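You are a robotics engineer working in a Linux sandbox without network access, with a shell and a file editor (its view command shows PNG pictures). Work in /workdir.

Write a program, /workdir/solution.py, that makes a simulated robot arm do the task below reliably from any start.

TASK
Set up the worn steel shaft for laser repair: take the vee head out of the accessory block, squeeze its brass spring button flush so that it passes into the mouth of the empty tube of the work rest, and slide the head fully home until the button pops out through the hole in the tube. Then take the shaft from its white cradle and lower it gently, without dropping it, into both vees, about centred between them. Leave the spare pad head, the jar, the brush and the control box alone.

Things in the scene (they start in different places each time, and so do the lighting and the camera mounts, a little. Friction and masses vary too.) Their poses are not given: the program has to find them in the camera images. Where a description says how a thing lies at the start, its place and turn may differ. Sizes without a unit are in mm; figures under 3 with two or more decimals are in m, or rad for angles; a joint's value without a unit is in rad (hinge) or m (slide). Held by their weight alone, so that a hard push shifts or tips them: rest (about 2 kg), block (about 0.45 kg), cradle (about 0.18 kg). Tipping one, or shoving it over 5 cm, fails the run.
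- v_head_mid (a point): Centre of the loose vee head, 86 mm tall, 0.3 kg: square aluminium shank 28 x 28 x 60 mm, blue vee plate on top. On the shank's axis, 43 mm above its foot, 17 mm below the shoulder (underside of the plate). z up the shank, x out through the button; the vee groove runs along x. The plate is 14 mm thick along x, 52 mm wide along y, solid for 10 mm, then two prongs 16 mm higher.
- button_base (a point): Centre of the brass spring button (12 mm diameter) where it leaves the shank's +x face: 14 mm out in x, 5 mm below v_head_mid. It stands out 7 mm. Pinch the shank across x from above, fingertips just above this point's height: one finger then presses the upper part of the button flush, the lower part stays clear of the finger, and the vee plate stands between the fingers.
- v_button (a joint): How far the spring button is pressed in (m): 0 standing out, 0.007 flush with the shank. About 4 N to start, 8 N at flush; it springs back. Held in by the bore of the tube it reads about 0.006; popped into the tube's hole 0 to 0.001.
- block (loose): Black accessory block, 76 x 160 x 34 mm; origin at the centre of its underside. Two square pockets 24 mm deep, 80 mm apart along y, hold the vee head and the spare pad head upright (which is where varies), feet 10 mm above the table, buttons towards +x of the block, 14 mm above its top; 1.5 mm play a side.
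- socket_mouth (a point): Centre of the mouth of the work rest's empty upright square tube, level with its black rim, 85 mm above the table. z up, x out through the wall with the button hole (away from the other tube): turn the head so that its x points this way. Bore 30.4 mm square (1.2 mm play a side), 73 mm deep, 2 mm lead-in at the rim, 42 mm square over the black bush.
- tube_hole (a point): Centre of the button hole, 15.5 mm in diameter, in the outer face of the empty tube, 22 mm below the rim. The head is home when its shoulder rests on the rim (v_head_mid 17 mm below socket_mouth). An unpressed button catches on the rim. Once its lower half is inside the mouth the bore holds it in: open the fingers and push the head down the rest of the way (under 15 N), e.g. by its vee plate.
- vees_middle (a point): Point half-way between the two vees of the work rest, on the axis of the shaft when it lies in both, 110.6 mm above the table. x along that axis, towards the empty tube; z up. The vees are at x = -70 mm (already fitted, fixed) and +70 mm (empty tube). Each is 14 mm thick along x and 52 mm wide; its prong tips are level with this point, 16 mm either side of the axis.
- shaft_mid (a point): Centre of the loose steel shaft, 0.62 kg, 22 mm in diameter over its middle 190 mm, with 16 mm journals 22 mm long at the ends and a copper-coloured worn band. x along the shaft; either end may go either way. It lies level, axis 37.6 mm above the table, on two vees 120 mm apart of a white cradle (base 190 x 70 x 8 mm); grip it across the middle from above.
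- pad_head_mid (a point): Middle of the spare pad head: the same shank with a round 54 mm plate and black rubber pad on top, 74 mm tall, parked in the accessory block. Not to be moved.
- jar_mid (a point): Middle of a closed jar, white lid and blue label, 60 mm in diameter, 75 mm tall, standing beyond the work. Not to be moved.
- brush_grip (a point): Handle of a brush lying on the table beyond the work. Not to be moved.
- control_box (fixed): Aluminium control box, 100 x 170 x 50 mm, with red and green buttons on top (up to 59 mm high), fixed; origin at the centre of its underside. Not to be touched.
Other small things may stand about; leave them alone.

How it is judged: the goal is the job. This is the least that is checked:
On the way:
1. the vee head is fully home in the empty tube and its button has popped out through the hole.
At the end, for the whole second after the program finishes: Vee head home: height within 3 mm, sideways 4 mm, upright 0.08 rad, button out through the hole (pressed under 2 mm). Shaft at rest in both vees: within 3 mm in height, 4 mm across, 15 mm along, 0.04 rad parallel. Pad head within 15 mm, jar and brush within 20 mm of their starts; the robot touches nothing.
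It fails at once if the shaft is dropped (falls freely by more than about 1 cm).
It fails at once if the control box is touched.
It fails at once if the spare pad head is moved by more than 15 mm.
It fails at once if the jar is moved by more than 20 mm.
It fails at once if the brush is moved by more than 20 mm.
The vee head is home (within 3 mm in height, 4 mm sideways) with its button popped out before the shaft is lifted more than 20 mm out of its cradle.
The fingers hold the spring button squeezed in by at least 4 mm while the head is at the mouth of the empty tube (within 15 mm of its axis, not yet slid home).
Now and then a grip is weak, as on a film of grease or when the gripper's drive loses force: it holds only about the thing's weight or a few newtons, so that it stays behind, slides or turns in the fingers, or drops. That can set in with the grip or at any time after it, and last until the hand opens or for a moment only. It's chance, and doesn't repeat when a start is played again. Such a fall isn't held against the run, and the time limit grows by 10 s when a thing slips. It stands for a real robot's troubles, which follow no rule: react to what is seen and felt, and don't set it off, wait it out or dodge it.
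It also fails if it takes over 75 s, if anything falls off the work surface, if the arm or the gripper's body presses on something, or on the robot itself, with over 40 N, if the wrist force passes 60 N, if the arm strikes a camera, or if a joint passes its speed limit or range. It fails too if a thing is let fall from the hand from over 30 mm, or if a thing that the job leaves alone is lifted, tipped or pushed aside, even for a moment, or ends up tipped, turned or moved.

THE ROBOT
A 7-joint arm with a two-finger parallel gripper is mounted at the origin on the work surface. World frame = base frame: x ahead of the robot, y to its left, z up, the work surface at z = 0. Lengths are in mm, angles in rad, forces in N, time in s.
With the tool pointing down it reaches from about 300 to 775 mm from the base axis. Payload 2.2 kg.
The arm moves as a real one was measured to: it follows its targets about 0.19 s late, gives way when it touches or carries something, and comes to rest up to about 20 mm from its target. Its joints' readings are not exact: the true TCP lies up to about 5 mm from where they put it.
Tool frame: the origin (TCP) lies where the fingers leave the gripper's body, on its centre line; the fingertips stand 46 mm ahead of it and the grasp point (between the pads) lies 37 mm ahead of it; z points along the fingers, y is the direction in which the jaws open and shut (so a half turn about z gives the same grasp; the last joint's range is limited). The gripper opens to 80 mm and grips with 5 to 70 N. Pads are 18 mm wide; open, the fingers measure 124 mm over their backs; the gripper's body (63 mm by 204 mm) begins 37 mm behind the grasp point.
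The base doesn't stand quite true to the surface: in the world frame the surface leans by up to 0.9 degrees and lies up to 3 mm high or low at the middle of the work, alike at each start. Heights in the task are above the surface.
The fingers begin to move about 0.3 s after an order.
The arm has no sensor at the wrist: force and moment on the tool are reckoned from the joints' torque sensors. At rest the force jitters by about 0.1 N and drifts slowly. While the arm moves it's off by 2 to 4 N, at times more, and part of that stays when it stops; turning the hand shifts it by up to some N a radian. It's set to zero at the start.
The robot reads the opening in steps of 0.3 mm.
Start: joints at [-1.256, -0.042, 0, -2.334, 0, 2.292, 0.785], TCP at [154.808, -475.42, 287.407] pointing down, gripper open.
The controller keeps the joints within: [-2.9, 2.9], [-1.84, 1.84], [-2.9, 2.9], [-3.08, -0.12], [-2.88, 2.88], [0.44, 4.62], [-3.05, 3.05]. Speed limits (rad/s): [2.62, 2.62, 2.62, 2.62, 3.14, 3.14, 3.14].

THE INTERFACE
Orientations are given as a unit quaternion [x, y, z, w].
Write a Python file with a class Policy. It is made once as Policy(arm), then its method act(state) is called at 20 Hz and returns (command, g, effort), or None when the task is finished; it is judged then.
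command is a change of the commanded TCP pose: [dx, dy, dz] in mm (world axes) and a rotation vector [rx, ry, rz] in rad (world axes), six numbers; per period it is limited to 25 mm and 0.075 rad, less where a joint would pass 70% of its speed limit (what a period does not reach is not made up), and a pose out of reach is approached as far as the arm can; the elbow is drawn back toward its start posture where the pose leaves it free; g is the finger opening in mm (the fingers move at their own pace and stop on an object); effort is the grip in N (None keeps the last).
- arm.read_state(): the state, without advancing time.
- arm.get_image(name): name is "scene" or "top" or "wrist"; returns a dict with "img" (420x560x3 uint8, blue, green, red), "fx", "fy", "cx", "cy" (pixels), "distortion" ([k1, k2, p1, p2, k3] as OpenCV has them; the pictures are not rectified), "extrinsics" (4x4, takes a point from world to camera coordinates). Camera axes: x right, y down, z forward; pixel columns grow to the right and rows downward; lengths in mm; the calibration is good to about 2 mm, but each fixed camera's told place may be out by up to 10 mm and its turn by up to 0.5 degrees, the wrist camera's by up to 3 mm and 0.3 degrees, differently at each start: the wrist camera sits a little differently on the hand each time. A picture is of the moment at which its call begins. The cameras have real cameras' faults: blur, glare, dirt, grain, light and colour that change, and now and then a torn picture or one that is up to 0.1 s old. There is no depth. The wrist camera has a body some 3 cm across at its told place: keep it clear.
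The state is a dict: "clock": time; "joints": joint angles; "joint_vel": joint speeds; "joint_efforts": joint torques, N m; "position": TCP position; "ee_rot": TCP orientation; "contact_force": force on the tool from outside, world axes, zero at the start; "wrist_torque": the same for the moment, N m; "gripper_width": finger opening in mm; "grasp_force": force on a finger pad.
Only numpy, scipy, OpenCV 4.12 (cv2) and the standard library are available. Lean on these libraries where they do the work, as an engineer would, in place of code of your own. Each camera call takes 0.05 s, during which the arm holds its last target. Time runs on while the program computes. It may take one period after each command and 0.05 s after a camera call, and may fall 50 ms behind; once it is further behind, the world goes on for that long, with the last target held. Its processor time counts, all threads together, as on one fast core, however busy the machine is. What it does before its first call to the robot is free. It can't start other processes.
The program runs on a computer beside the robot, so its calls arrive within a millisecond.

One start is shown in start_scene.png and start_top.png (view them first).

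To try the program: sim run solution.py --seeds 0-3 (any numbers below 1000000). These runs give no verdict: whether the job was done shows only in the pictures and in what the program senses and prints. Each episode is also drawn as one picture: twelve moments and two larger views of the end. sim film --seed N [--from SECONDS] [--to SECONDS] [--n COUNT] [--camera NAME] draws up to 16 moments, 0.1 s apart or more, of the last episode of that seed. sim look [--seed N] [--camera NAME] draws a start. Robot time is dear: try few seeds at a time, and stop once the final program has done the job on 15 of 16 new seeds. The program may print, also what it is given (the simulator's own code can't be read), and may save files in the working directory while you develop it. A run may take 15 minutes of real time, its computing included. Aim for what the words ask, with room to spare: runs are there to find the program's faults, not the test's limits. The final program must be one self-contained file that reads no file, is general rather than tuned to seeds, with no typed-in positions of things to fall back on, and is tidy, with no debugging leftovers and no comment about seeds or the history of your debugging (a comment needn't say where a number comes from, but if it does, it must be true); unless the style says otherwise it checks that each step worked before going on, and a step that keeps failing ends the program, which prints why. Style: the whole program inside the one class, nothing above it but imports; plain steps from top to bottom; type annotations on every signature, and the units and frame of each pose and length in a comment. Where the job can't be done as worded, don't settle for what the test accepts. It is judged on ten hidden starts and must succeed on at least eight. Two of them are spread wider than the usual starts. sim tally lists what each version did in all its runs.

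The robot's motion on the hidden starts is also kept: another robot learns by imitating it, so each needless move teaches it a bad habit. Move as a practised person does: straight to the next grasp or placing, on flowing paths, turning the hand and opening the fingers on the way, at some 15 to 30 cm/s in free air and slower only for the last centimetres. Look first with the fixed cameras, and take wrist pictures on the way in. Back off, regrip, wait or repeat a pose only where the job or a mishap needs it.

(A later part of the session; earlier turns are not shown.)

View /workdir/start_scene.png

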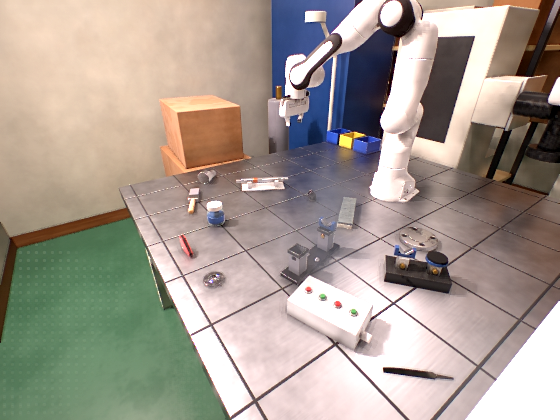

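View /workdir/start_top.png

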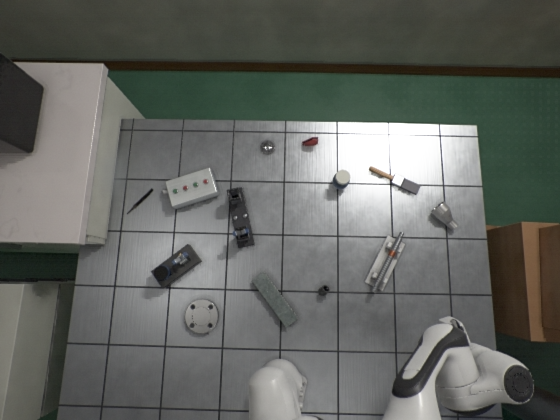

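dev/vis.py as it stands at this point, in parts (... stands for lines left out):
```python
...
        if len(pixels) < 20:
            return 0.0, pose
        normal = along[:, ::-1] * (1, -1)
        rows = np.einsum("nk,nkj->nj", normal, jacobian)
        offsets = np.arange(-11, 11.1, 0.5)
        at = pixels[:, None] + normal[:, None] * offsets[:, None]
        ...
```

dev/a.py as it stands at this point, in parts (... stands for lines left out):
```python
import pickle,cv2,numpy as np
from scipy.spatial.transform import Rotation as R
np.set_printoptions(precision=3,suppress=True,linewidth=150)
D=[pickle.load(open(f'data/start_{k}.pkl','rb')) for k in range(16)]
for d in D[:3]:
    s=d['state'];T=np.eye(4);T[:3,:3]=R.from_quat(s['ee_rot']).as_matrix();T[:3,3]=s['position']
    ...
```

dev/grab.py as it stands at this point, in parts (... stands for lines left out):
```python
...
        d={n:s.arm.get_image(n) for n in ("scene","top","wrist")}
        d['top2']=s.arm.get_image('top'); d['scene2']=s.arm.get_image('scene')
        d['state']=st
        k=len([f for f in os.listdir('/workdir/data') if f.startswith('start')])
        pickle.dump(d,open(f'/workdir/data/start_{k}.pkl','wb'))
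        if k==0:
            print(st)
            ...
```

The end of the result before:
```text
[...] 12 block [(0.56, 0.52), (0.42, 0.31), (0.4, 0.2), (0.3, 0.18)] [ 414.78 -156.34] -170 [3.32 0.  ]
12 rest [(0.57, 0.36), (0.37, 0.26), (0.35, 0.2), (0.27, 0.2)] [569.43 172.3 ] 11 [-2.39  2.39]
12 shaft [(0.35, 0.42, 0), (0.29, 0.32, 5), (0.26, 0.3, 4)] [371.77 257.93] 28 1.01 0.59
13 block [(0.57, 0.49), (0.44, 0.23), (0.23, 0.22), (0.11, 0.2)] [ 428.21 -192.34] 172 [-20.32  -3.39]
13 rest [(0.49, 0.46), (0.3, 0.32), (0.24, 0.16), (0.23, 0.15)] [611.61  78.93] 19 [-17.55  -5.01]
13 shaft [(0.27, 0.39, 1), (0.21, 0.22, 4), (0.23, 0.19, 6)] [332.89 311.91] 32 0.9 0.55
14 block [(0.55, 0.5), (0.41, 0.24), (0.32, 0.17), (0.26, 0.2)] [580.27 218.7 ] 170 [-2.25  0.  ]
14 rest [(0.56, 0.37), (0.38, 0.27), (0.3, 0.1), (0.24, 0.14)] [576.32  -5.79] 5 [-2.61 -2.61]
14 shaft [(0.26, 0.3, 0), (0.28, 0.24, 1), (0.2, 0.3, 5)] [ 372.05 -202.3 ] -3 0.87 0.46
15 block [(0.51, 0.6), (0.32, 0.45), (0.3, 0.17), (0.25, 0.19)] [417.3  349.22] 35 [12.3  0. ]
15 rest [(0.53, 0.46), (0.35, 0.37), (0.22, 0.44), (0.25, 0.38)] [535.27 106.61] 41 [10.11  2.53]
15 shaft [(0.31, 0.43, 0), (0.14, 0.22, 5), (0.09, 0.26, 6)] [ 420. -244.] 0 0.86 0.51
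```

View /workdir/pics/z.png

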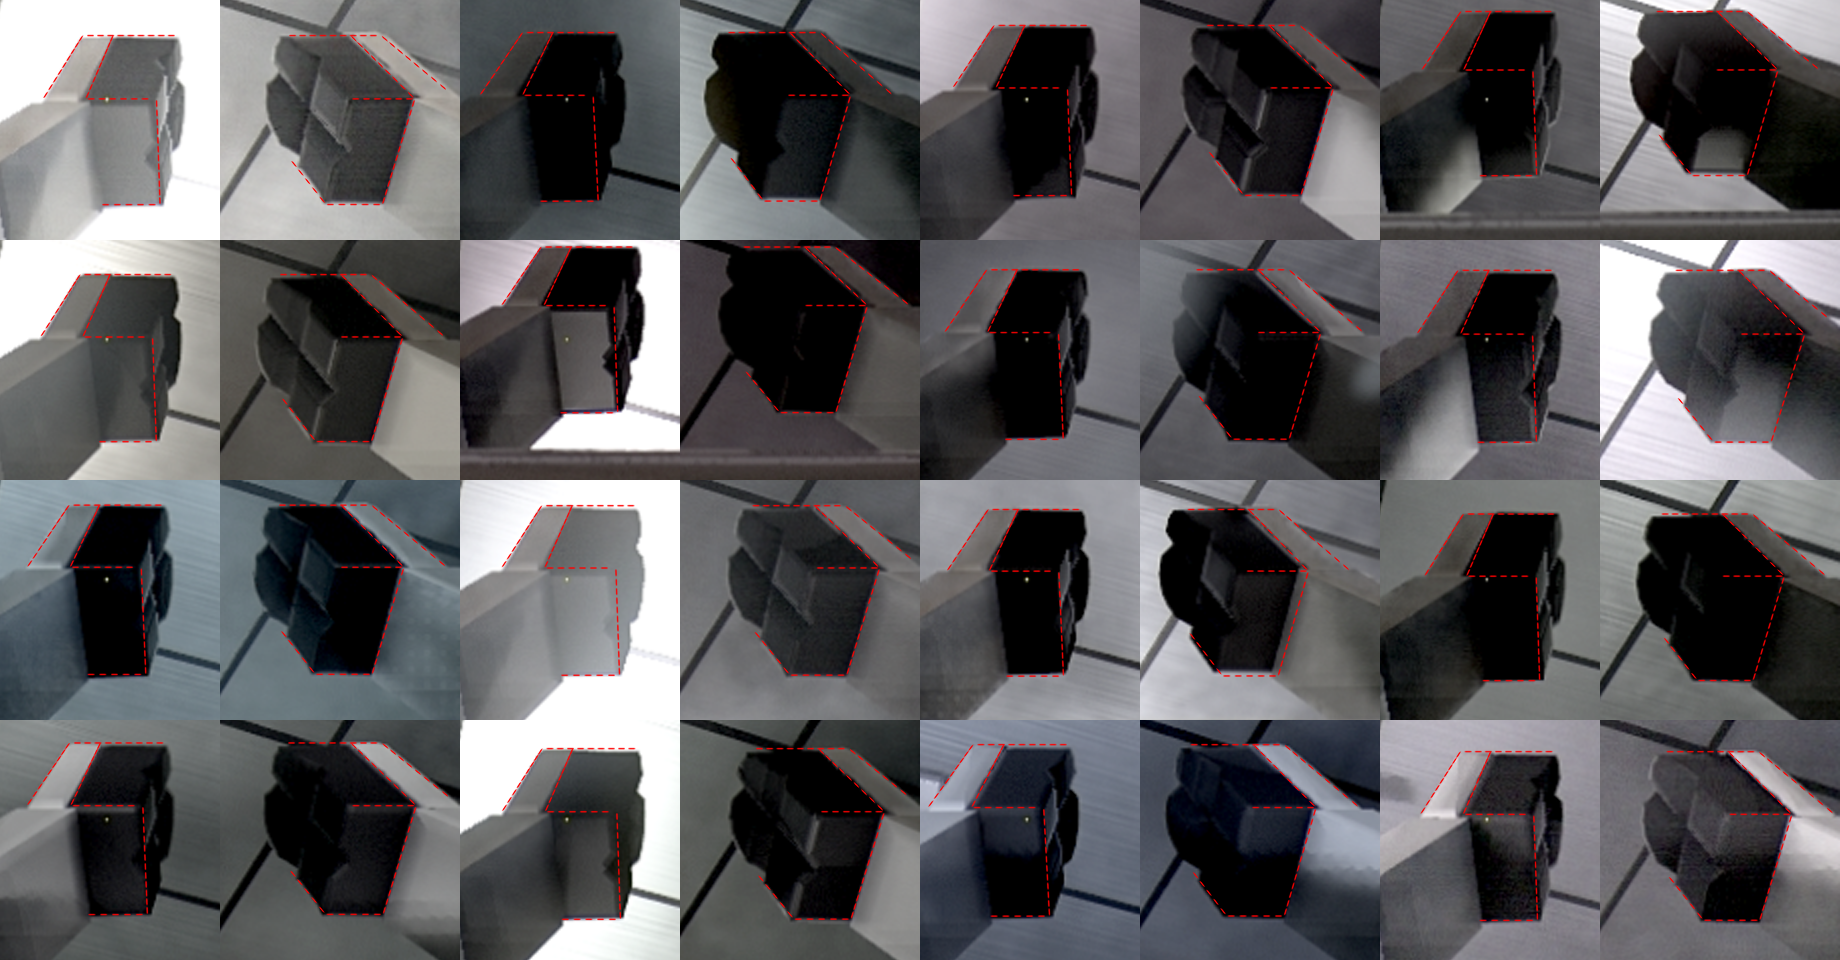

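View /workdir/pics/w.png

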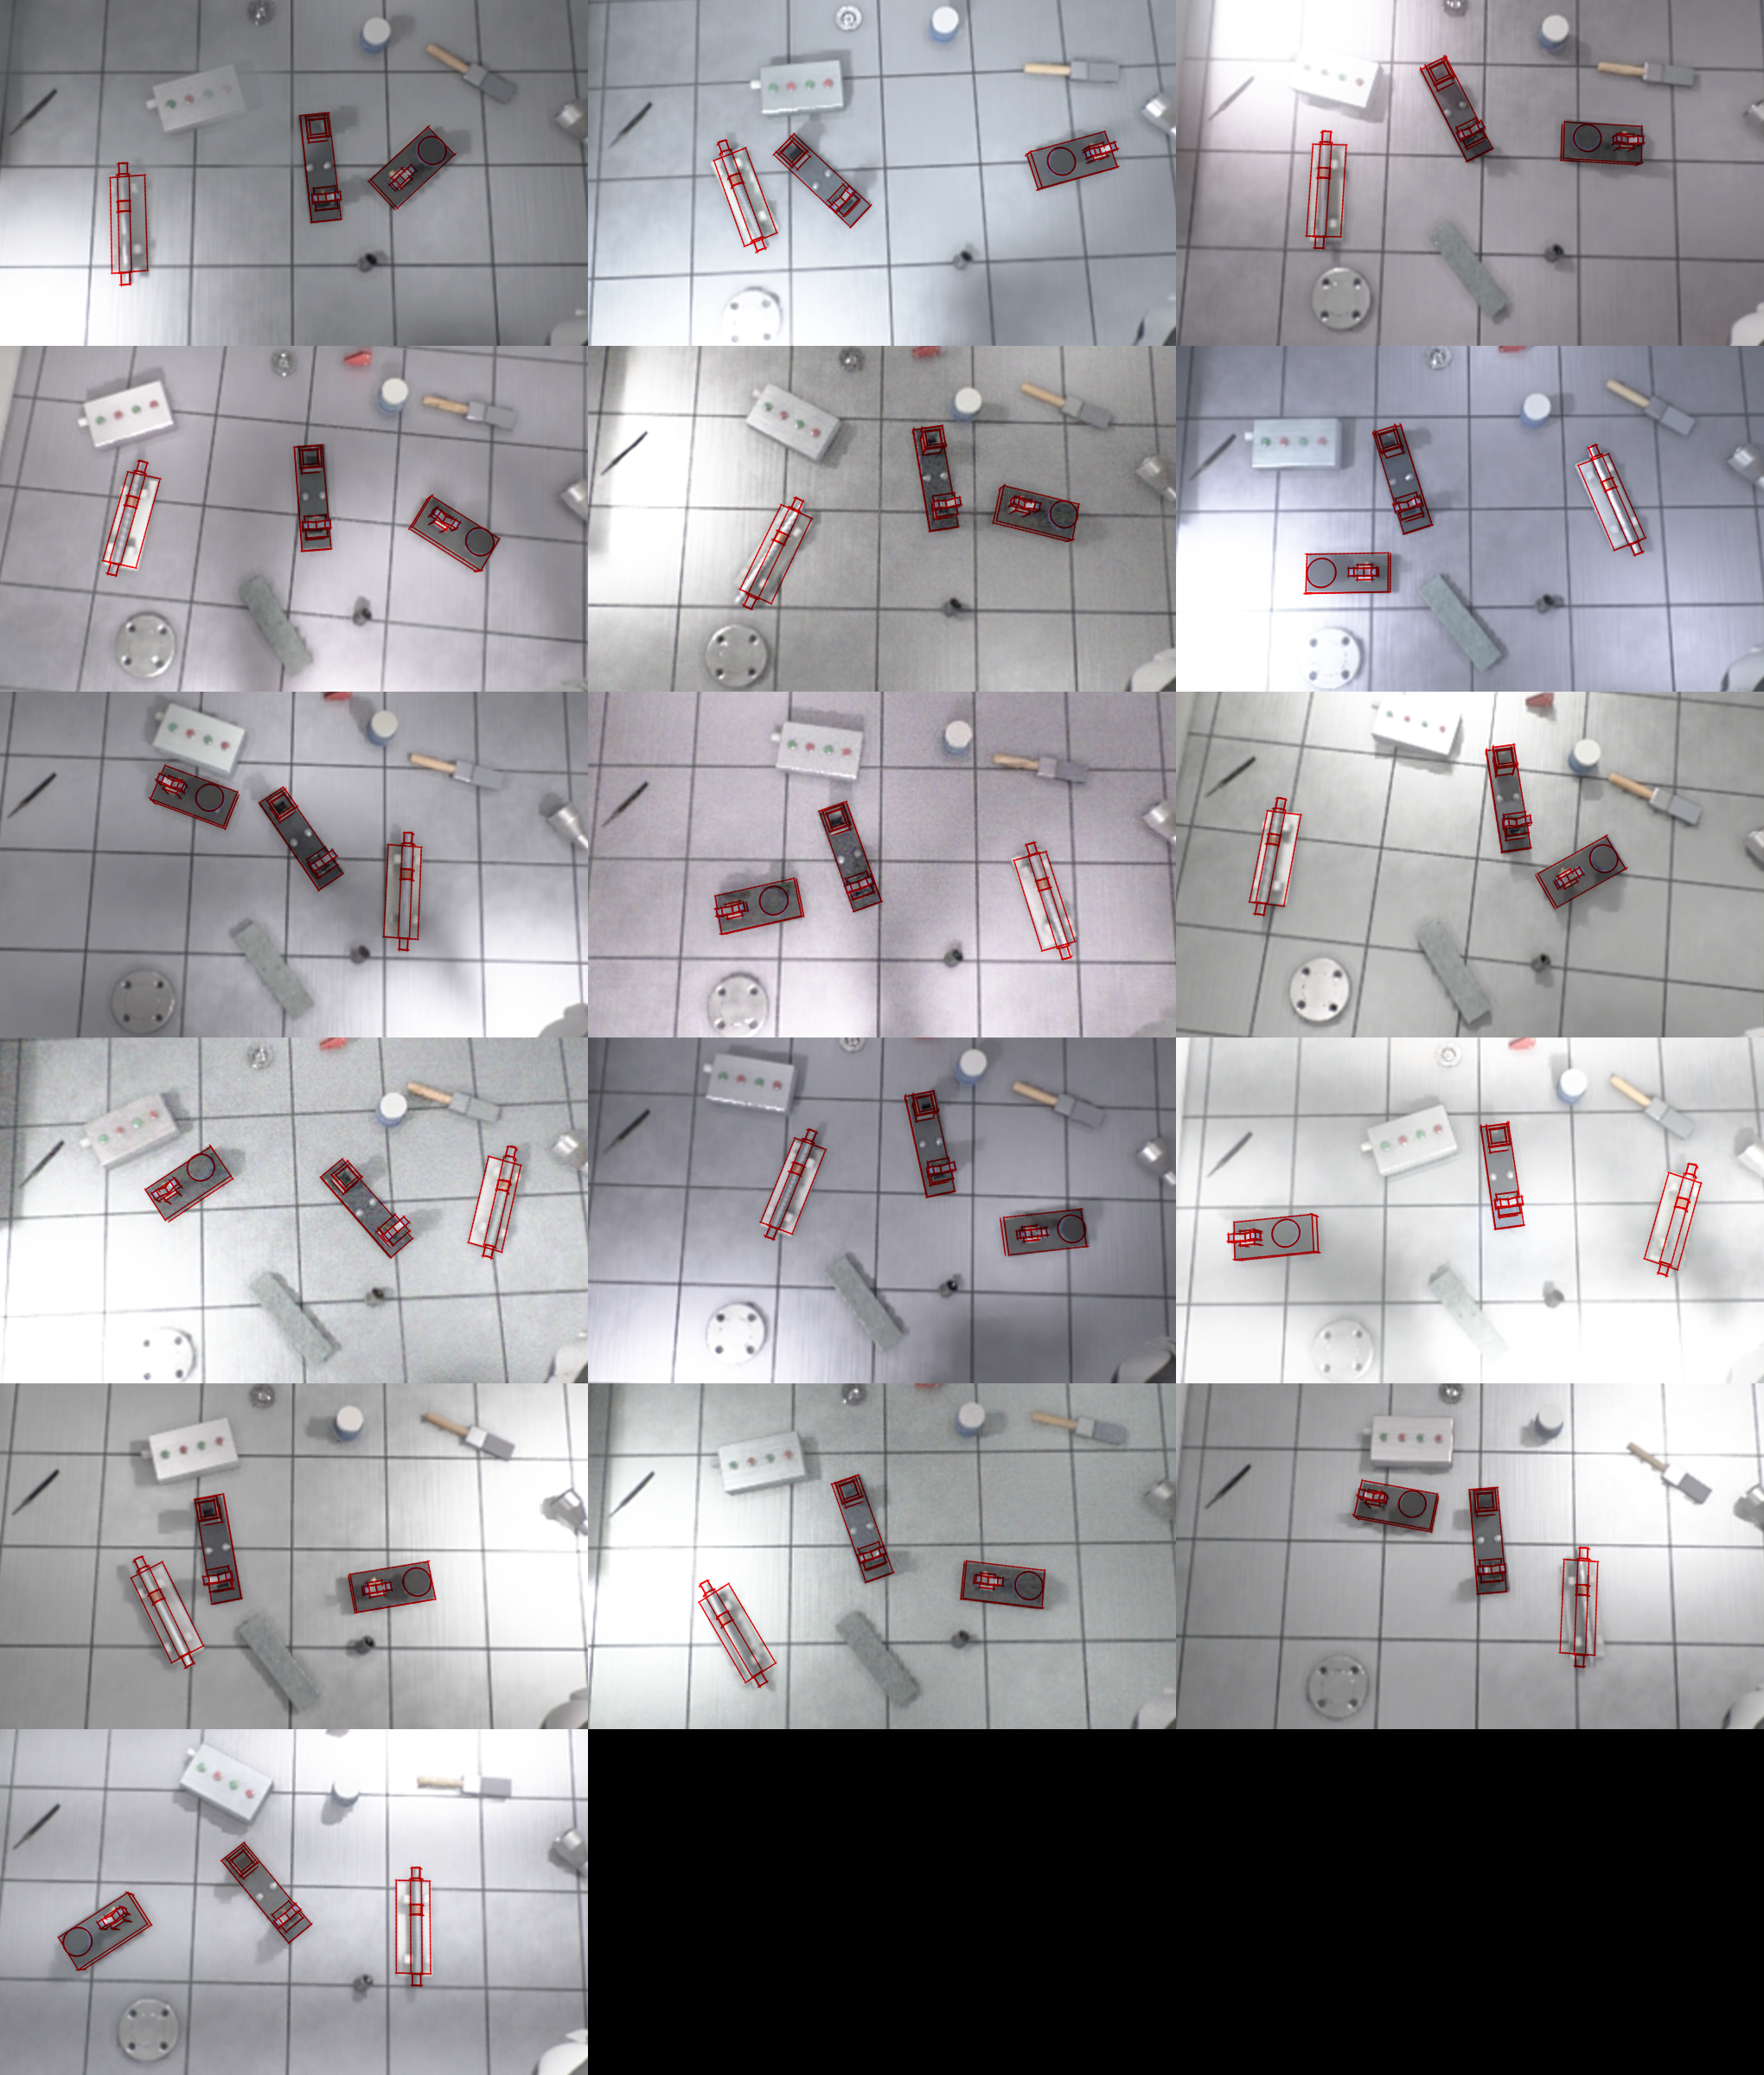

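```bash
cd /workdir; export OMP_NUM_THREADS=1 OPENBLAS_NUM_THREADS=1
cat > solution.py <<'E'
from typing import Any, Callable, Generator, Sequence

import cv2
import numpy as np
from scipy.spatial.transform import Rotation


class Policy:
    """Fits the vee head into the work rest, then lays the shaft in the vees.

    Units are mm, rad, N and s throughout. A "pose" is a 4x4 matrix from a thing's frame to the world
    unless another frame is named. A "place" is a TCP pose as [x, y, z, tilt about x, tilt about y, yaw],
    in world axes, with the tool pointing down at zero tilt. Steps are generators: they yield one
    command per period.
    """

    Steps = Generator[tuple, None, Any]

    LAG = 0.19            # s by which the arm follows its target
    SPEED = 200.0         # mm/s, mean of a stroke in free air
    TURN_SPEED = 0.85     # rad/s, mean of a stroke in free air
    TIP = 46.0            # mm along tool z from the TCP to the fingertips
    PAD = 37.0            # mm along tool z from the TCP to the grasp point
    HEAD_HALF = 43.0      # mm along the head's z from v_head_mid to its foot and to its prong tips
    SHOULDER = 17.0       # mm along the head's z from v_head_mid to its shoulder

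    def __init__(self, arm: Any) -> None:
        cv2.setNumThreads(1)
        self.arm = arm
        self.models = self.build_models()
        self.rectifiers: dict[str, tuple] = {}
        self.camera_shift = np.zeros(3)       # mm, tool frame: true minus told place of the wrist camera
        self.state: dict = {}
        self.opening, self.effort = 80.0, 60.0    # mm, N
        self.job = self.run()

    def act(self, state: dict) -> tuple | None:
        self.state = state
        return next(self.job, None)

    # ------------------------------------------------------------------ the job

    def run(self) -> Steps:
        self.start_motion()
        try:
            self.survey()
            yield from self.pick_head()
            yield from self.insert_head()
            yield from self.pick_shaft()
            yield from self.lay_shaft()
            print("done")
        except RuntimeError as reason:
            print(f"stopped: {reason}")

    def survey(self) -> None:
        self.calibrate_wrist_camera()
        top, scene = self.picture("top"), self.picture("scene")
        self.block, self.rest = self.find_block_and_rest(top, scene)
        self.shaft = self.find_shaft(top, scene, "cradle", 37.6)
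        self.state = self.arm.read_state()

    def pick_head(self) -> Steps:
        facing = self.heading(self.block)
        if np.cos(facing) < 0:
            facing += np.pi
        yaw, self.tube_yaw = self.choose_yaws(self.block, facing + np.pi / 2, self.rest, self.heading(self.rest) + np.pi / 2)
        self.opening = 58.0
        self.block = yield from self.approach("block", self.block, lambda p: self.over(p, self.HEAD_HALF, yaw), 215, 22)
        yield from self.press(self.block[2, 3] + self.HEAD_HALF, 5.0)
        yield from self.close(70.0)
        side = np.sign(np.sin(yaw - facing))
        self.held = self.pose((0, 0, self.HEAD_HALF), side * np.pi / 2) @ np.diag([1.0, -1, -1, 1])

    def insert_head(self) -> Steps:
        yield from self.rise(225, 60)

        def foot_on_mouth(rest: np.ndarray) -> np.ndarray:
            return self.place_of(self.level(rest) @ self.pose((0, 0, self.HEAD_HALF)) @ np.linalg.inv(self.held), self.tube_yaw)

        self.rest = yield from self.approach("rest", self.rest, foot_on_mouth, 225, 10, "head")
        self.stroke(self.end() - (0, 0, 18, 0, 0, 0), 0.7)
        yield from self.follow(0.4)
        yield from self.press(self.rest[2, 3] + self.TIP, 6.0)
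        self.opening = 66.0
        yield from self.wait_for(lambda: self.state["gripper_width"] > 48, 1.5)
        yield from self.press(self.rest[2, 3] + self.HEAD_HALF - self.SHOULDER, 16.0)

    def pick_shaft(self) -> Steps:
        yield from self.rise(205, 65)
        yaw, self.vees_yaw = self.choose_yaws(self.shaft, self.heading(self.shaft), self.rest, self.heading(self.rest), True)
        self.opening = 52.0
        self.shaft = yield from self.approach("cradle", self.shaft, lambda p: self.over(p, self.PAD, yaw), 205, 25)
        self.stroke(self.over(self.shaft, self.PAD, yaw), 0.6)
        yield from self.follow(-self.LAG)
        yield from self.close(70.0)
        self.held = np.linalg.inv(self.tool_pose(self.state)) @ self.shaft

    def lay_shaft(self) -> Steps:
        yield from self.rise(190, 85)

        def in_vees(rest: np.ndarray) -> np.ndarray:
            return self.over(self.level(rest) @ self.pose((-70, 0, 25.6)), self.held[2, 3], self.vees_yaw)

        self.rest = yield from self.approach("fitted rest", self.rest, in_vees, 190, 16, "shaft")
        yield from self.press(in_vees(self.rest)[2], 7.5)
        self.opening = 52.0
        yield from self.wait_for(lambda: self.state["gripper_width"] > 44, 1.5)
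        yield from self.rise(215, 60)
        yield from self.follow(-self.LAG)

    # ------------------------------------------------------------------ skills

    def choose_yaws(self, source: np.ndarray, source_yaw: float, target: np.ndarray, target_yaw: float,
                    reversible: bool = False) -> tuple[float, float]:
        now = self.end()
        options = []
        for i in range(-3, 4):
            for j in range(-3, 4):
                yaws = (source_yaw + i * np.pi, target_yaw + j * np.pi)
                wrists = [np.pi / 4 + np.arctan2(p[1, 3], p[0, 3]) - yaw for p, yaw in zip((source, target), yaws)]
                if (reversible or (i - j) % 2 == 0) and max(map(abs, wrists)) < 2.8:
                    options.append((abs(yaws[0] - now[5]) + abs(yaws[1] - yaws[0]), yaws))
        if not options:
            raise RuntimeError("the wrist cannot make the turn between grasp and placing")
        return min(options)[1]

    def over(self, pose: np.ndarray, height: float, near_yaw: float) -> np.ndarray:
        yaw = near_yaw + (self.heading(pose) - near_yaw + np.pi / 4) % (np.pi / 2) - np.pi / 4
        return np.r_[pose[:3, 3] + (0, 0, height), 0, 0, yaw]

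    def approach(self, name: str, pose: np.ndarray, goal: Callable[[np.ndarray], np.ndarray], cruise: float,
                 gap: float, carried: str = "") -> Steps:
        above = goal(pose)
        above[2] = cruise
        self.stroke(above)
        yield from self.follow(0.35)
        sightings: list[np.ndarray] = []
        grips: list[np.ndarray] = []
        deadline = self.state["clock"] + 5
        while self.state["clock"] < deadline:
            view = self.picture("wrist")
            seen = self.locate(view, name, pose, 7.0 if sightings else 22.0)
            if carried == "head":
                grips.append(self.locate_in_hand(view, carried))
                self.held = self.median_pose(grips[-3:])
            if seen is not None:
                sightings.append(seen)
                pose = self.median_pose(sightings[-3:])
                if len(sightings) == 1:
                    self.stroke(np.r_[goal(pose)[:2], self.end()[2], goal(pose)[3:]], 0.4)
                    self.stroke(goal(pose) + (0, 0, gap, 0, 0, 0), 0.6 + abs(cruise - goal(pose)[2] - gap) / 200)
                    arrival = self.finish_time()
                else:
                    self.stroke(goal(pose) + (0, 0, gap, 0, 0, 0), 0.3)
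                miss = abs(goal(pose) - self.place())
                if len(sightings) >= 4 and self.state["clock"] > arrival - 0.15 and max(miss[:2]) < 1.0 and miss[5] < 0.015:
                    return pose
            yield self.command()
        raise RuntimeError(f"could not line up with the {name}")

    def press(self, height: float, force: float) -> Steps:
        self.stroke(np.r_[self.end()[:2], height + 5, self.end()[3:]], 0.3 + abs(self.end()[2] - height - 5) / 80)
        yield from self.follow(0.25)
        self.steering[2] = 0
        base = np.median([f[2] for f in self.forces[-5:]])
        self.stroke(self.end() - (0, 0, 40, 0, 0, 0), 2.5, steady=True)
        touched = yield from self.wait_for(lambda: np.mean([f[2] for f in self.forces[-2:]]) - base > force, 2.5)
        self.halt()
        return touched

    def close(self, effort: float) -> Steps:
        self.opening, self.effort = 0.0, effort
        self.steering[:] = 0
        yield from self.wait_for(lambda: self.state["grasp_force"] > 0.6 * effort, 1.5)
        yield from self.wait_for(lambda: False, 0.15)

    def rise(self, height: float, clear: float) -> Steps:
        start = self.place()[2]
        self.stroke(np.r_[self.end()[:2], height, self.end()[3:]], 0.35 + abs(height - start) / self.SPEED)
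        yield from self.wait_for(lambda: self.place()[2] > start + 5, 1.0)
        self.steering[:] = 1
        yield from self.wait_for(lambda: self.reference(self.state["clock"])[2] > start + clear, 1.0)

    # ------------------------------------------------------------------ motion

    def start_motion(self) -> None:
        self.origin = self.place_of(self.tool_pose(self.state), self.heading(self.tool_pose(self.state)))
        self.sent = self.origin.copy()
        self.strokes: list[tuple] = []
        self.bias, self.steering = np.zeros(6), np.ones(6)
        self.forces: list[np.ndarray] = []
        self.last_command = self.state["clock"]

    def place(self) -> np.ndarray:
        return self.place_of(self.tool_pose(self.state), self.sent[5])

    def end(self) -> np.ndarray:
        return self.origin + sum(change for _, _, change, _ in self.strokes)

    def finish_time(self) -> float:
        return max((start + duration for start, duration, _, _ in self.strokes), default=0.0)

    def reference(self, time: float) -> np.ndarray:
        place = self.origin.copy()
        for start, duration, change, steady in self.strokes:
            share = min(max((time - start) / duration, 0.0), 1.0)
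            place += change * (share if steady else (1 - np.cos(np.pi * share)) / 2)
        return place

    def stroke(self, goal: np.ndarray, duration: float | None = None, steady: bool = False) -> None:
        change = goal - self.end()
        if duration is None:
            duration = max(0.5, np.linalg.norm(change[:3]) / self.SPEED, abs(change[5]) / self.TURN_SPEED)
        self.strokes.append((self.state["clock"], duration, change, steady))

    def halt(self) -> None:
        here = self.reference(self.state["clock"])
        self.origin = np.r_[here[:2], self.place()[2], here[3:]]
        self.bias[2] += self.reference(self.state["clock"] - self.LAG)[2] * 0
        self.strokes = []

    def command(self) -> tuple:
        now = self.state["clock"]
        error = (self.reference(now - self.LAG) - self.place()) * self.steering
        limits = np.array([25, 25, 25, 0.06, 0.06, 0.06])
        self.bias = np.clip(self.bias + 3.0 * min(now - self.last_command, 0.1) * np.clip(error, -limits / 6, limits / 6), -limits, limits)
        self.last_command = now
        self.forces.append(np.asarray(self.state["contact_force"]))
        change = self.reference(now) + self.bias + 0.4 * error - self.sent
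        change /= max(1.0, np.linalg.norm(change[:3]) / 24, np.linalg.norm(change[3:]) / 0.073)
        turn = self.orientation(self.sent + change) * self.orientation(self.sent).inv()
        self.sent = self.sent + change
        return np.r_[change[:3], turn.as_rotvec()], self.opening, self.effort

    def wait_for(self, condition: Callable[[], bool], timeout: float) -> Steps:
        deadline = self.state["clock"] + timeout
        while not condition():
            if self.state["clock"] >= deadline:
                return False
            yield self.command()
        return True

    def follow(self, remaining: float) -> Steps:
        yield from self.wait_for(lambda: self.state["clock"] >= self.finish_time() - remaining, 10.0)

    # ------------------------------------------------------------------ poses

    @staticmethod
    def pose(xyz: Sequence[float], yaw: float = 0.0) -> np.ndarray:
        c, s = np.cos(yaw), np.sin(yaw)
        return np.array([[c, -s, 0, xyz[0]], [s, c, 0, xyz[1]], [0, 0, 1, xyz[2]], [0, 0, 0, 1.0]])

    @staticmethod
    def heading(pose: np.ndarray) -> float:
        return float(np.arctan2(pose[1, 0], pose[0, 0]))

    def level(self, pose: np.ndarray) -> np.ndarray:
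        return self.pose(pose[:3, 3], self.heading(pose))

    @staticmethod
    def moved(pose: np.ndarray, step: np.ndarray) -> np.ndarray:
        out = pose.copy()
        out[:3, 3] += step[:3]
        out[:3, :3] = Rotation.from_rotvec(step[3:]).as_matrix() @ pose[:3, :3]
        return out

    def median_pose(self, poses: list[np.ndarray]) -> np.ndarray:
        last = poses[-1]
        if len(poses) < 3:
            return last
        steps = [np.r_[p[:3, 3] - last[:3, 3], Rotation.from_matrix(p[:3, :3] @ last[:3, :3].T).as_rotvec()] for p in poses]
        return self.moved(last, np.median(steps, 0))

    @staticmethod
    def tool_pose(state: dict) -> np.ndarray:
        pose = np.eye(4)
        pose[:3, :3], pose[:3, 3] = Rotation.from_quat(state["ee_rot"]).as_matrix(), state["position"]
        return pose

    @staticmethod
    def orientation(place: np.ndarray) -> Rotation:
        return Rotation.from_euler("xzyx", [np.pi, place[5], place[4], place[3]]) if False else (
            Rotation.from_euler("XYZ", place[3:]) * Rotation.from_rotvec([np.pi, 0, 0]))

    @staticmethod
    def place_of(tool: np.ndarray, near_yaw: float) -> np.ndarray:
        angles = Rotation.from_matrix(tool[:3, :3] * (1, -1, -1)).as_euler("XYZ")
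        angles[2] = near_yaw + (angles[2] - near_yaw + np.pi) % (2 * np.pi) - np.pi
        return np.r_[tool[:3, 3], angles]

    # ------------------------------------------------------------------ finding things

    def calibrate_wrist_camera(self) -> None:
        view = self.in_tool_frame(self.picture("wrist"))
        _, pose = self.search(view, "fingers", self.pose((1.4, 0, 0)), 4.0, [0.0], 1.2)
        for widths in ((4, 2.5, 1.5), (2, 1, 1)):
            score, pose = self.refine(view, "fingers", pose, (3, 3, 2, 1e-5, 1e-5, 1e-5), widths)
        if score > 0.35:
            self.camera_shift = (1.4, 0, 0) - pose[:3, 3]

    def find_block_and_rest(self, top: dict, scene: dict) -> tuple[np.ndarray, np.ndarray]:
        found = []
        for name, size, origin in (("block", (160, 76, 25), self.pose((-40, 0, 28), -np.pi / 2)),
                                   ("rest", (220, 60, 12), self.pose((70, 0, 73)))):
            guesses = [slab @ self.pose((0, 0, 0), turn) @ origin for slab in self.dark_slabs(top, *size) for turn in (0, np.pi)]
            score, pose = max((self.confirm(top, scene, name, guess) for guess in guesses), key=lambda fit: fit[0])
            found.append(pose)
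        return found[0], found[1]

    def find_shaft(self, top: dict, scene: dict, name: str, height: float) -> np.ndarray:
        points, colour = self.from_above(top, height + 5)
        red = np.ascontiguousarray(colour[..., 1])
        spots = cv2.GaussianBlur(red, (0, 0), 1.5) - cv2.GaussianBlur(red, (0, 0), 5)
        fits = []
        for at in self.peaks(spots, 6):
            band = self.pose((*points[at][:2], height))
            guesses = np.array([band @ self.pose((0, 0, 0), yaw) @ self.pose((-32, 0, 0)) for yaw in np.arange(0, 2 * np.pi, 0.05)])
            score, pose = self.confirm(top, scene, name, guesses[self.agreement(top, name, guesses).argmax()])
            fits.append((score + self.copper(top, pose), pose))
        self.fits = fits
        return max(fits, key=lambda fit: fit[0])[1]

    def copper(self, view: dict, shaft: np.ndarray) -> float:
        along = np.array([[26, 32, 38], [-4, 2, 8], [56, 62, 68]])
        pixels = self.project(view, shaft[:3, 3] + along[..., None] * shaft[:3, 0])
        red = self.sample(view["colour"], pixels)[..., 1].mean(1)
        return float(np.clip(red[0] - max(red[1:]), 0, 0.25))

    def agreement(self, view: dict, name: str, poses: np.ndarray) -> np.ndarray:
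        model = self.models[name]
        points = model["points"] + np.cross(model["tangents"], (0, 0, 1)) * model["radii"][:, None]
        turns = poses[:, :3, :3].transpose(0, 2, 1)
        pixels = self.project(view, points @ turns + poses[:, None, :3, 3])
        along = self.project(view, (points + model["tangents"]) @ turns + poses[:, None, :3, 3]) - pixels
        along = along[..., 0] - 1j * along[..., 1]
        field = self.sample(self.edge_field(view, 0.5), pixels)
        return ((along / abs(along)) ** 2 * (field[..., 0] + 1j * field[..., 1])).real.mean(1)

    def confirm(self, top: dict, scene: dict, name: str, guess: np.ndarray) -> tuple[float, np.ndarray]:
        from_top, pose = self.search(top, name, guess, 11.0, np.arange(-2, 3) * 0.035, 0.5)
        from_scene, _ = self.search(scene, name, pose, 26.0, [0.0], 0.5)
        return from_top + from_scene, pose

    def from_above(self, view: dict, height: float) -> tuple[np.ndarray, np.ndarray]:
        x, y = np.meshgrid(np.arange(180, 860, 4.0), np.arange(-640, 640, 4.0))
        points = np.dstack([x, y, np.full_like(x, height)])
        return points, self.sample(view["colour"], self.project(view, points))

    @staticmethod
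    def peaks(scores: np.ndarray, count: int) -> list[tuple[int, int]]:
        scores, found = scores.copy(), []
        for _ in range(count):
            column, row = cv2.minMaxLoc(scores)[3]
            found.append((row, column))
            cv2.circle(scores, (column, row), 12, -1e9, -1)
        return found

    def dark_slabs(self, view: dict, length: float, width: float, height: float) -> list[np.ndarray]:
        points, colour = self.from_above(view, height)
        grey = cv2.morphologyEx(np.ascontiguousarray(colour[..., 0]), cv2.MORPH_CLOSE, np.ones((3, 3), np.uint8))
        points, grey = points[::2, ::2], cv2.pyrDown(grey)
        u, v = np.meshgrid(*[np.arange(-16, 17) * 8.0] * 2)
        yaws = np.arange(0, np.pi, np.pi / 30)
        responses = []
        for yaw in yaws:
            margin = np.maximum(abs(u * np.cos(yaw) + v * np.sin(yaw)) - length / 2,
                                abs(v * np.cos(yaw) - u * np.sin(yaw)) - width / 2)
            inner, outer = (np.clip(1 - abs(margin - middle) / 10, 0, 1) for middle in (-9, 10))
            responses.append(cv2.filter2D(grey, -1, (outer / outer.sum() - inner / inner.sum()).astype(np.float32)))
        responses = np.array(responses)
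        return [self.pose(points[at], yaws[responses[:, at[0], at[1]].argmax()]) for at in self.peaks(responses.max(0), 2)]

    def locate(self, view: dict, name: str, guess: np.ndarray, reach: float) -> np.ndarray | None:
        wide = reach > 10
        _, pose = self.search(view, name, self.level(guess), reach, np.arange(-2, 3) * 0.035 if wide else [0.0], 3.0 if wide else 2.0)
        for widths in ((4, 2.5, 1.5), (1.5, 1)):
            score, pose = self.refine(view, name, pose, (5, 5, 5, 0.01, 0.01, 0.05), widths)
        self.score = score
        return pose if score > 0.3 else None

    def locate_in_hand(self, view: dict, name: str) -> np.ndarray:
        view = self.in_tool_frame(view)
        pose = self.held
        for widths in ((5, 3, 2), (2, 1, 1)):
            score, pose = self.refine(view, name, pose, (2, 0.5, 1, 0.003, 0.02, 0.003), widths)
        self.score = score
        return pose

    # ------------------------------------------------------------------ fitting edge models to pictures

    def picture(self, camera: str) -> dict:
        tool = self.tool_pose(self.arm.read_state())
        shot = self.arm.get_image(camera)
        self.state = self.arm.read_state()
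        return self.prepare(camera, shot, tool)

    def prepare(self, camera: str, shot: dict, tool: np.ndarray) -> dict:
        matrix = np.array([[shot["fx"], 0, shot["cx"]], [0, shot["fy"], shot["cy"]], [0, 0, 1]])
        if camera not in self.rectifiers:
            self.rectifiers[camera] = cv2.initUndistortRectifyMap(
                matrix, np.asarray(shot["distortion"]), None, matrix, shot["img"].shape[1::-1], cv2.CV_16SC2)
        image = cv2.remap(shot["img"], *self.rectifiers[camera], cv2.INTER_LINEAR, borderMode=cv2.BORDER_REPLICATE)
        logs = cv2.LUT(image, np.log(np.arange(256, dtype=np.float32) + 30))
        colour = cv2.transform(logs, np.array([[0.25, 0.5, 0.25], [-0.7, 0, 0.7]], np.float32))
        pose = np.linalg.inv(shot["extrinsics"])
        if camera == "wrist":
            pose[:3, 3] += tool[:3, :3] @ self.camera_shift
        return {"colour": cv2.GaussianBlur(colour, (0, 0), 0.7), "matrix": matrix, "camera": pose, "tool": tool, "fields": {}}

    @staticmethod
    def in_tool_frame(view: dict) -> dict:
        return view | {"camera": np.linalg.inv(view["tool"]) @ view["camera"]}

    @staticmethod
    def project(view: dict, points: np.ndarray) -> np.ndarray:
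        rays = (points - view["camera"][:3, 3]) @ (view["camera"][:3, :3] @ view["matrix"].T)
        return rays[..., :2] / np.maximum(rays[..., 2:], 1.0)

    @staticmethod
    def sample(image: np.ndarray, pixels: np.ndarray) -> np.ndarray:
        return cv2.remap(image, pixels.astype(np.float32), None, cv2.INTER_LINEAR, borderMode=cv2.BORDER_REPLICATE)

    def outline(self, view: dict, name: str, pose: np.ndarray) -> tuple[np.ndarray, np.ndarray, np.ndarray]:
        model = self.models[name]
        eye = (view["camera"][:3, 3] - pose[:3, 3]) @ pose[:3, :3]
        side = np.cross(model["tangents"], eye - model["points"])
        local = model["points"] + side * (model["radii"] / np.linalg.norm(side, axis=1))[:, None]
        start, rate = local.T[:, None], 1 / (eye - local + 1e-9).T[:, None]
        low = (model["solids"].T[:3, :, None] + 0.2 - start) * rate
        high = (model["solids"].T[3:, :, None] - 0.2 - start) * rate
        hidden = (np.minimum(low, high).max(0).clip(0) < np.maximum(low, high).min(0)).any(0)
        arms = local[~hidden] @ pose[:3, :3].T
        points = arms + pose[:3, 3]
        pixels = self.project(view, points)
        shift = np.stack([self.project(view, points + axis) - pixels for axis in np.eye(3)], 2)
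        along = np.einsum("nkj,nj->nk", shift, model["tangents"][~hidden] @ pose[:3, :3].T)
        length = np.linalg.norm(along, axis=1)
        keep = length > 0.25 * np.linalg.norm(shift, axis=1).max(1)
        keep &= ((pixels > 4) & (pixels < np.array(view["colour"].shape[1::-1]) - 5)).all(1)
        jacobian = np.concatenate([shift, np.cross(arms[:, None], shift)], 2)
        return pixels[keep], along[keep] / length[keep, None], jacobian[keep]

    @staticmethod
    def edge_field(view: dict, blur: float) -> np.ndarray:
        if blur not in view["fields"]:
            shrink = 2 if blur >= 2 else 1
            colour = cv2.GaussianBlur(view["colour"], (0, 0), blur)[::shrink, ::shrink]
            gx, gy = (cv2.Sobel(colour, cv2.CV_32F, *d, scale=0.125 * (0.7 + blur) / shrink) for d in ((1, 0), (0, 1)))
            xx, yy, xy = (cv2.transform(g, np.ones((1, 2), np.float32)) for g in (gx * gx, gy * gy, gx * gy))
            power = xx + yy
            power += 4 * np.median(power[::8, ::8]) + 0.03 ** 2
            view["fields"][blur] = cv2.merge([(yy - xx) / power, -2 * xy / power])
        return view["fields"][blur]

    def search(self, view: dict, name: str, pose: np.ndarray, reach: float, turns: Sequence[float],
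               blur: float) -> tuple[float, np.ndarray]:
        field = self.edge_field(view, blur)
        scale = field.shape[0] / view["colour"].shape[0]
        pixels, along, jacobian = self.outline(view, name, pose)
        if len(pixels) < 20:
            return 0.0, pose
        pitch = (0.6 + 0.9 * blur) * np.linalg.norm(view["camera"][:3, 3] - pose[:3, 3]) / view["matrix"][0, 0]
        line = np.arange(-(reach // pitch), reach // pitch + 1) * pitch
        grid = np.stack(np.meshgrid(line, line), 2).reshape(-1, 2)
        shifts = (scale * jacobian[:, :, :2].reshape(-1, 2)).astype(np.float32)
        shifts = cv2.gemm(grid.astype(np.float32), shifts, 1, None, 0, flags=cv2.GEMM_2_T)
        expected = np.c_[along[:, 0] ** 2 - along[:, 1] ** 2, 2 * along[:, 0] * along[:, 1]].astype(np.float32).ravel()
        best = (-1.0, pose)
        for turn in turns:
            at = shifts + (scale * (pixels + turn * jacobian[:, :, 5])).astype(np.float32).ravel()
            found = cv2.remap(field, at.reshape(len(grid), -1, 2), None, cv2.INTER_NEAREST)
            scores = np.einsum("gn,n->g", found.reshape(len(grid), -1), expected) / len(pixels)
            if scores.max() > best[0]:
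                best = (float(scores.max()), self.moved(pose, np.r_[grid[scores.argmax()], 0, 0, 0, turn]))
        return best

    def refine(self, view: dict, name: str, pose: np.ndarray, slack: Sequence[float],
               widths: Sequence[float]) -> tuple[float, np.ndarray]:
        pixels, along, jacobian = self.outline(view, name, pose)
        if len(pixels) < 20:
            return 0.0, pose
        normal = along[:, ::-1] * (1, -1)
        rows = np.einsum("nk,nkj->nj", normal, jacobian)
        offsets = np.arange(-11, 11.1, 0.5)
        at = (pixels[:, None] + normal[:, None] * offsets[:, None]).astype(np.float32)
        profile = sum(self.sample(view["colour"], at + along[:, None].astype(np.float32) * s) for s in (-3, -1.5, 0, 1.5, 3)) / 5
        slope = np.hypot(*np.moveaxis(profile[:, 2:] - profile[:, :-2], 2, 0))
        before, here, after = slope[:, :-2], slope[:, 1:-1], slope[:, 2:]
        floor = 2.5 * np.median(slope) + 0.015
        strength = np.where((here >= before) & (here > after), here ** 2 / (here ** 2 + floor ** 2), 0)
        edges = offsets[2:-2] + 0.25 * (after - before) / np.maximum(2 * here - before - after, 1e-6)
        step, index = np.zeros(6), np.arange(len(pixels))
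        for width in np.repeat(widths, 2):
            pull = strength / (1 + 0.25 * ((edges - (rows @ step)[:, None]) / width) ** 2) ** 3
            pick = pull.argmax(1)
            weight = pull[index, pick]
            weighted = rows.T * weight / 4
            step = np.linalg.solve(weighted @ rows + np.diag(np.asarray(slack) ** -2.0), weighted @ edges[index, pick])
        return float(weight.mean()), self.moved(pose, step)

    @staticmethod
    def build_models() -> dict[str, dict]:
        def chain(corners: list) -> list:
            return list(zip(corners, corners[1:]))

        def ring(x: float, y: float, z: float, half_x: float, half_y: float) -> list:
            return chain([(x + a * half_x, y + b * half_y, z) for a, b in ((-1, -1), (1, -1), (1, 1), (-1, 1), (-1, -1))])

        def part(edges: Sequence, solids: Sequence = (), radius: float = 0.0, spacing: float = 4.0) -> dict:
            points, tangents = [], []
            for a, b in np.array(edges, float):
                length = np.linalg.norm(b - a)
                count = max(1, round(min(length, 16 + 0.4 * length) / spacing))
                points += [a + (b - a) * (i + 0.5) / count for i in range(count)]
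                tangents += [(b - a) / length] * count
            return {"points": np.reshape(points, (-1, 3)), "tangents": np.reshape(tangents, (-1, 3)),
                    "radii": np.full(len(points), radius), "solids": np.reshape(solids, (-1, 6))}

        def join(*parts: dict) -> dict:
            return {key: np.concatenate([p[key] for p in parts]) for key in parts[0]}

        def box(x: float, y: float, half_x: float, half_y: float, z0: float, z1: float, bore: float = 0.0) -> dict:
            low, high = ring(x, y, z0, half_x, half_y), ring(x, y, z1, half_x, half_y)
            x0, y0, x1, y1 = x - half_x, y - half_y, x + half_x, y + half_y
            walls = [(x0, y0, x - bore, y1), (x + bore, y0, x1, y1), (x0, y0, x1, y - bore), (x0, y + bore, x1, y1)]
            return part(low + high + [(a[0], b[0]) for a, b in zip(low, high)],
                        [(a, b, z0, c, d, z1) for a, b, c, d in (walls if bore else [(x0, y0, x1, y1)])])

        def vee(x: float, z: float) -> dict:
            profile = [(-26, 0), (26, 0), (26, 26), (16, 26), (0, 10), (-16, 26), (-26, 26)]
            faces = [chain([(x + side, y, z + h) for y, h in profile + profile[:1]]) for side in (-7, 7)]
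            steps = ((-26, 26, 10), (-26, -16, 26), (16, 26, 26), (-16, -8, 18), (8, 16, 18))
            return part(faces[0] + faces[1] + [((x - 7, y, z + h), (x + 7, y, z + h)) for y, h in profile],
                        [(x - 7, y0, z, x + 7, y1, z + h) for y0, y1, h in steps])

        def tube(x: float, bore: float) -> dict:
            return join(box(x, 0, 18, 18, -73, -9.5, min(bore, 15.2)), box(x, 0, 21, 21, -9.5, 0, bore))

        head = join(box(0, 0, 14, 14, -43, 17), vee(0, 17))
        pad = part(chain([(27 * np.cos(a), 80 + 27 * np.sin(a), 27) for a in np.linspace(0, 2 * np.pi, 25)]),
                   [(-22, 58, 22, 22, 102, 26)])
        stand = join(box(-70, 0, 110, 29.7, -85, -73), tube(-140, 0), vee(-140, 0))
        mouth = part(ring(0, 0, -2, 15.2, 15.2) + ring(0, 0, -9.5, 15.2, 15.2))
        flanks = [part([((a, 0, 0), (b, 0, 0)), ((b, 0, 0), (a, 0, 0))], radius=r)
                  for a, b, r in ((-95, 95, 11), (-117, -95, 8), (95, 117, 8), (22, 42, 11), (22, 42, 11))]
        steps = [part(chain([(x, r * np.cos(a), r * np.sin(a)) for a in np.linspace(0.3, np.pi - 0.3, 9)]))
                 for x, r in ((-117, 8), (-95, 11), (22, 11), (22, 11), (42, 11), (42, 11), (95, 11), (117, 8))]
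        tip = [((9, 39.5, 41.3), (9, 53, 41.3)), ((9, 53.4, 41.3), (9, 53.8, 27.2)), ((-9, 40.5, 27.8), (-9, 48.5, 27.8)),
               ((9, 48.9, 41.3), (9, 48.3, 27.2)), ((9, 40, 27.2), (9, 48.3, 27.2))]
        tips = [[(x, side * y, z) for x, y, z in edge] for edge in tip for side in (-1, 1)]
        tips += [((-9, -40.2, 27.8), (9, -39.2, 27.2)), ((-9, 48.5, 27.8), (9, 48.3, 27.2)), ((-9, 40.7, 27.8), (-9, 40.3, 36))]
        return {"head": head,
                "block": join(head, pad, box(0, 40, 38, 80, -53, -19)),
                "rest": join(stand, tube(0, 17), mouth),
                "fitted rest": join(stand, tube(0, 0), vee(0, 0)),
                "shaft": join(*flanks, *steps),
                "cradle": join(*flanks, *steps, part(ring(0, 0, -29.6, 95, 35))),
                "fingers": part(tips, spacing=1.5)}
E
cat > dev/common.py <<'E'
import pickle,cv2,numpy as np,time,sys,glob
sys.path.insert(0,'/workdir')
from solution import Policy,Rotation
np.set_printoptions(precision=2,suppress=True,linewidth=200)
V=Policy(None)
def draw(view,shot,items,f=2):
    im=cv2.undistort(shot['img'],view['matrix'],shot['distortion'])
    im=cv2.resize((255*(im/255.)**.7).astype('uint8'),None,fx=f,fy=f,interpolation=cv2.INTER_CUBIC)
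    for (m,P),c in zip(items,[(0,0,255),(0,255,0),(255,0,255)]):
      if P is None: continue
      px,al,_=V.outline(view,m,P)
      for p,a in zip(px,al): cv2.line(im,tuple(np.int32(((p-a*1.5+.5)*f-.5)*16)),tuple(np.int32(((p+a*1.5+.5)*f-.5)*16)),c,1,cv2.LINE_AA,4)
    return im
def sheet(ims,n,path):
    ims=ims+[ims[0]*0]*(-len(ims)%n)
    cv2.imwrite(path,np.vstack([np.hstack(ims[i:i+n]) for i in range(0,len(ims),n)]))
E
cat > dev/t4.py <<'E'
from common import *
D=[pickle.load(open(f'data/start_{k}.pkl','rb')) for k in range(16)]
f=lambda P:np.r_[P[:2,3],np.degrees(V.heading(P))].round()
for k,d in enumerate(D):
  for a in ('','2'):
    t=time.process_time()
    top,sc=V.prepare('top',d['top'+a],None),V.prepare('scene',d['scene'+a],None)
    b,r=V.find_block_and_rest(top,sc);t1=time.process_time()
    s=V.find_shaft(top,sc,'cradle',37.6)
    print(k,f(b),f(r),f(s),np.array(sorted([x[0] for x in V.fits])[::-1][:3]),round(t1-t,2),round(time.process_time()-t1,2))
E
python3 dev/t4.py
cat > dev/wrap.txt <<'E'

_Base = Policy
class Policy(_Base):
    def __init__(s, arm):
        super().__init__(arm); s.log=[]; s.shots=[]; s.looks=[]; s.phase=''
    def prepare(s, camera, shot, tool):
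        s.shots.append((s.state['clock'],camera,shot,tool,s.camera_shift.copy()))
        return super().prepare(camera, shot, tool)
    def locate(s, view, name, guess, *a, **k):
        r=super().locate(view,name,guess,*a,**k); s.looks.append((len(s.shots)-1,name,guess,r,getattr(s,'score',0),0)); return r
    def locate_in_hand(s, view, name, *a, **k):
        r=super().locate_in_hand(view,name,*a,**k); s.looks.append((len(s.shots)-1,name,s.held,r,getattr(s,'score',0),1)); return r
    def act(s, st):
        import pickle,os,traceback
        try: r=super().act(st)
        except Exception: traceback.print_exc(); print(traceback.format_exc()); r=None
        g=s.job; names=[]
        while g is not None and g.gi_frame is not None: names.append(g.gi_code.co_name); g=g.gi_yieldfrom
        s.log.append(dict(st=s.state,ph='/'.join(names[1:]),place=s.place(),ref=s.reference(s.state['clock']-s.LAG),sent=s.sent.copy(),bias=s.bias.copy(),g=s.opening))
        if not hasattr(s,'path'):
            s.path='/workdir/data/run_%03d.pkl'%len([f for f in os.listdir('/workdir/data') if f.startswith('run_')]); open(s.path,'w').close(); print(s.path)
        if r is None: pickle.dump((s.log,s.shots,s.looks),open(s.path,'wb'))
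        return r
E
cat > dev/go.sh <<'E'
cd /workdir; cat solution.py dev/wrap.txt > dev/logged.py; sim run dev/logged.py --seeds $1
E
cat > dev/show.py <<'E'
from common import *
log,shots,looks=pickle.load(open('data/run_%03d.pkl'%int(sys.argv[1]),'rb'))
t0,t1,n=map(float,sys.argv[2:5])
for l in log[::int(n)]:
    s=l['st'];e=l['place']-l['ref'];e[3:]*=57.3
    if t0<=s['clock']<=t1: print(f"{s['clock']:5.2f} {l['ph'][:34]:34s}",'p %6.1f %6.1f %6.1f'%tuple(l['place'][:3]),'e'+' %4.1f'*6%tuple(e),'b'+' %4.1f'*3%tuple(l['bias'][:3]),'F'+' %4.1f'*3%tuple(s['contact_force']),'w %.1f %.0f'%(s['gripper_width'],s['grasp_force']))
E
cat > dev/looks.py <<'E'
from common import *
log,shots,looks=pickle.load(open('data/run_%03d.pkl'%int(sys.argv[1]),'rb'))
for i,n,g,r,s,h in looks:
    t,c,shot,tool,sh=shots[i]
    print(i,f'{t:.2f}',n,'tcpz %.0f'%tool[2,3],'%.2f'%s,None if r is None else (r[:3,3],np.degrees(Rotation.from_matrix(r[:3,:3]).as_euler('ZYX')) if not h else np.degrees(Rotation.from_matrix(r[:3,:3]@np.round(r[:3,:3]).T).as_rotvec())))
ims=[]
for i in map(int,sys.argv[2:]):
    t,c,shot,tool,sh=shots[i];V.camera_shift=sh;v=V.prepare(c,shot,tool)
    ims.append(draw(v,shot,[(n,(tool@r if h else r) if r is not None else None) for j,n,g,r,s,h in looks if j==i],1.5))
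if ims: sheet(ims,2,'pics/z.png')
E
```

```text
0 [ 470. -207. -138.] [573. -45.   6.] [396. 330.   1.] [0.79 0.46 0.45] 1.25 0.06
0 [ 470. -207. -138.] [573. -49.   6.] [396. 330.   1.] [0.76 0.46 0.44] 0.4 0.06
1 [ 500. -411.   12.] [524. 194.  44.] [446. 305.  20.] [0.85 0.58 0.55] 0.4 0.06
1 [ 500. -411.   12.] [524. 194.  44.] [446. 305.  20.] [0.85 0.58 0.55] 0.41 0.06
2 [ 532. -296.   -4.] [660.  87.  28.] [420. 312.   2.] [1.08 0.5  0.49] 0.41 0.06
2 [ 532. -296.   -4.] [660.  87.  28.] [420. 312.   2.] [1.08 0.51 0.5 ] 0.45 0.06
3 [ 500. -285.  154.] [605. -17.   8.] [452. 344.  -6.] [0.98 0.56 0.51] 0.42 0.06
3 [ 500. -285.  154.] [605. -17.   8.] [452. 344.  -6.] [0.98 0.58 0.56] 0.42 0.06
4 [ 517. -286.  166.] [ 653. -105.   10.] [422. 219. -38.] [0.88 0.49 0.47] 0.44 0.06
4 [ 516. -285.  168.] [ 653. -105.   10.] [418. 219. -36.] [0.89 0.49 0.48] 0.43 0.06
5 [372. 204.  -2.] [631. 161.  18.] [ 511. -292.   21.] [0.95 0.46 0.42] 0.45 0.06
5 [372. 204.  -2.] [631. 161.  18.] [ 511. -292.   21.] [0.95 0.47 0.42] 0.46 0.07
6 [632. 230. 162.] [597.  13.  36.] [ 436. -243.   -2.] [0.97 0.47 0.46] 0.45 0.06
6 [632. 230. 162.] [597.  13.  36.] [ 436. -243.   -2.] [0.97 0.46 0.46] 0.44 0.07
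7 [ 392.  275. -166.] [571.  88.  22.] [ 424. -338.   15.] [0.98 0.59 0.44] 0.46 0.07
7 [ 392.  275. -166.] [571.  88.  22.] [ 424. -338.   15.] [0.97 0.59 0.56] 0.45 0.07
8 [ 468. -180. -144.] [700. -34.  14.] [452. 409.   2.] [1.11 0.7  0.5 ] 0.43 0.06
8 [ 468. -180. -144.] [700. -34.  14.] [452. 409.   2.] [1.12 0.7  0.48] 0.43 0.06
9 [ 544.  262. -148.] [557. -98.  36.] [ 498. -410.  -21.] [1.1  0.53 0.45] 0.41 0.06
9 [ 544.  262. -148.] [557. -98.  36.] [ 498. -410.  -21.] [1.1  0.65 0.49] 0.43 0.06
10 [ 416. -301. -172.] [676. -90.  12.] [506. 177. -16.] [1.03 0.62 0.44] 0.48 0.06
10 [ 416. -301. -172.] [676. -90.  12.] [506. 177. -16.] [1.03 0.62 0.44] 0.45 0.06
11 [ 416.  460. -174.] [621. -37.   6.] [ 454. -402.  -19.] [0.88 0.57 0.56] 0.43 0.06
11 [ 420.  460. -174.] [621. -41.   4.] [ 453. -403.  -16.] [0.93 0.58 0.56] 0.42 0.06
12 [ 415. -157. -170.] [568. 171.  10.] [369. 263.  30.] [1.03 0.75 0.71] 0.43 0.06
12 [ 415. -157. -170.] [568. 171.  10.] [369. 263.  30.] [1.02 0.75 0.7 ] 0.42 0.07
13 [ 428. -192.  172.] [611.  78.  18.] [333. 306.  43.] [0.61 0.52 0.41] 0.43 0.06
13 [ 428. -192.  172.] [611.  78.  18.] [327. 318.  28.] [1.   0.52 0.5 ] 0.42 0.07
14 [580. 219. 172.] [578.  -5.   6.] [ 372. -196.  -10.] [0.76 0.6  0.54] 0.45 0.07
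14 [580. 219. 172.] [578.  -5.   6.] [ 372. -200.   -8.] [0.78 0.61 0.54] 0.43 0.06
15 [420. 352.  36.] [536. 107.  40.] [ 420. -246.    1.] [1.05 0.47 0.45] 0.44 0.06
15 [420. 352.  36.] [536. 107.  40.] [ 420. -246.    1.] [1.06 0.48 0.46] 0.42 0.06
```

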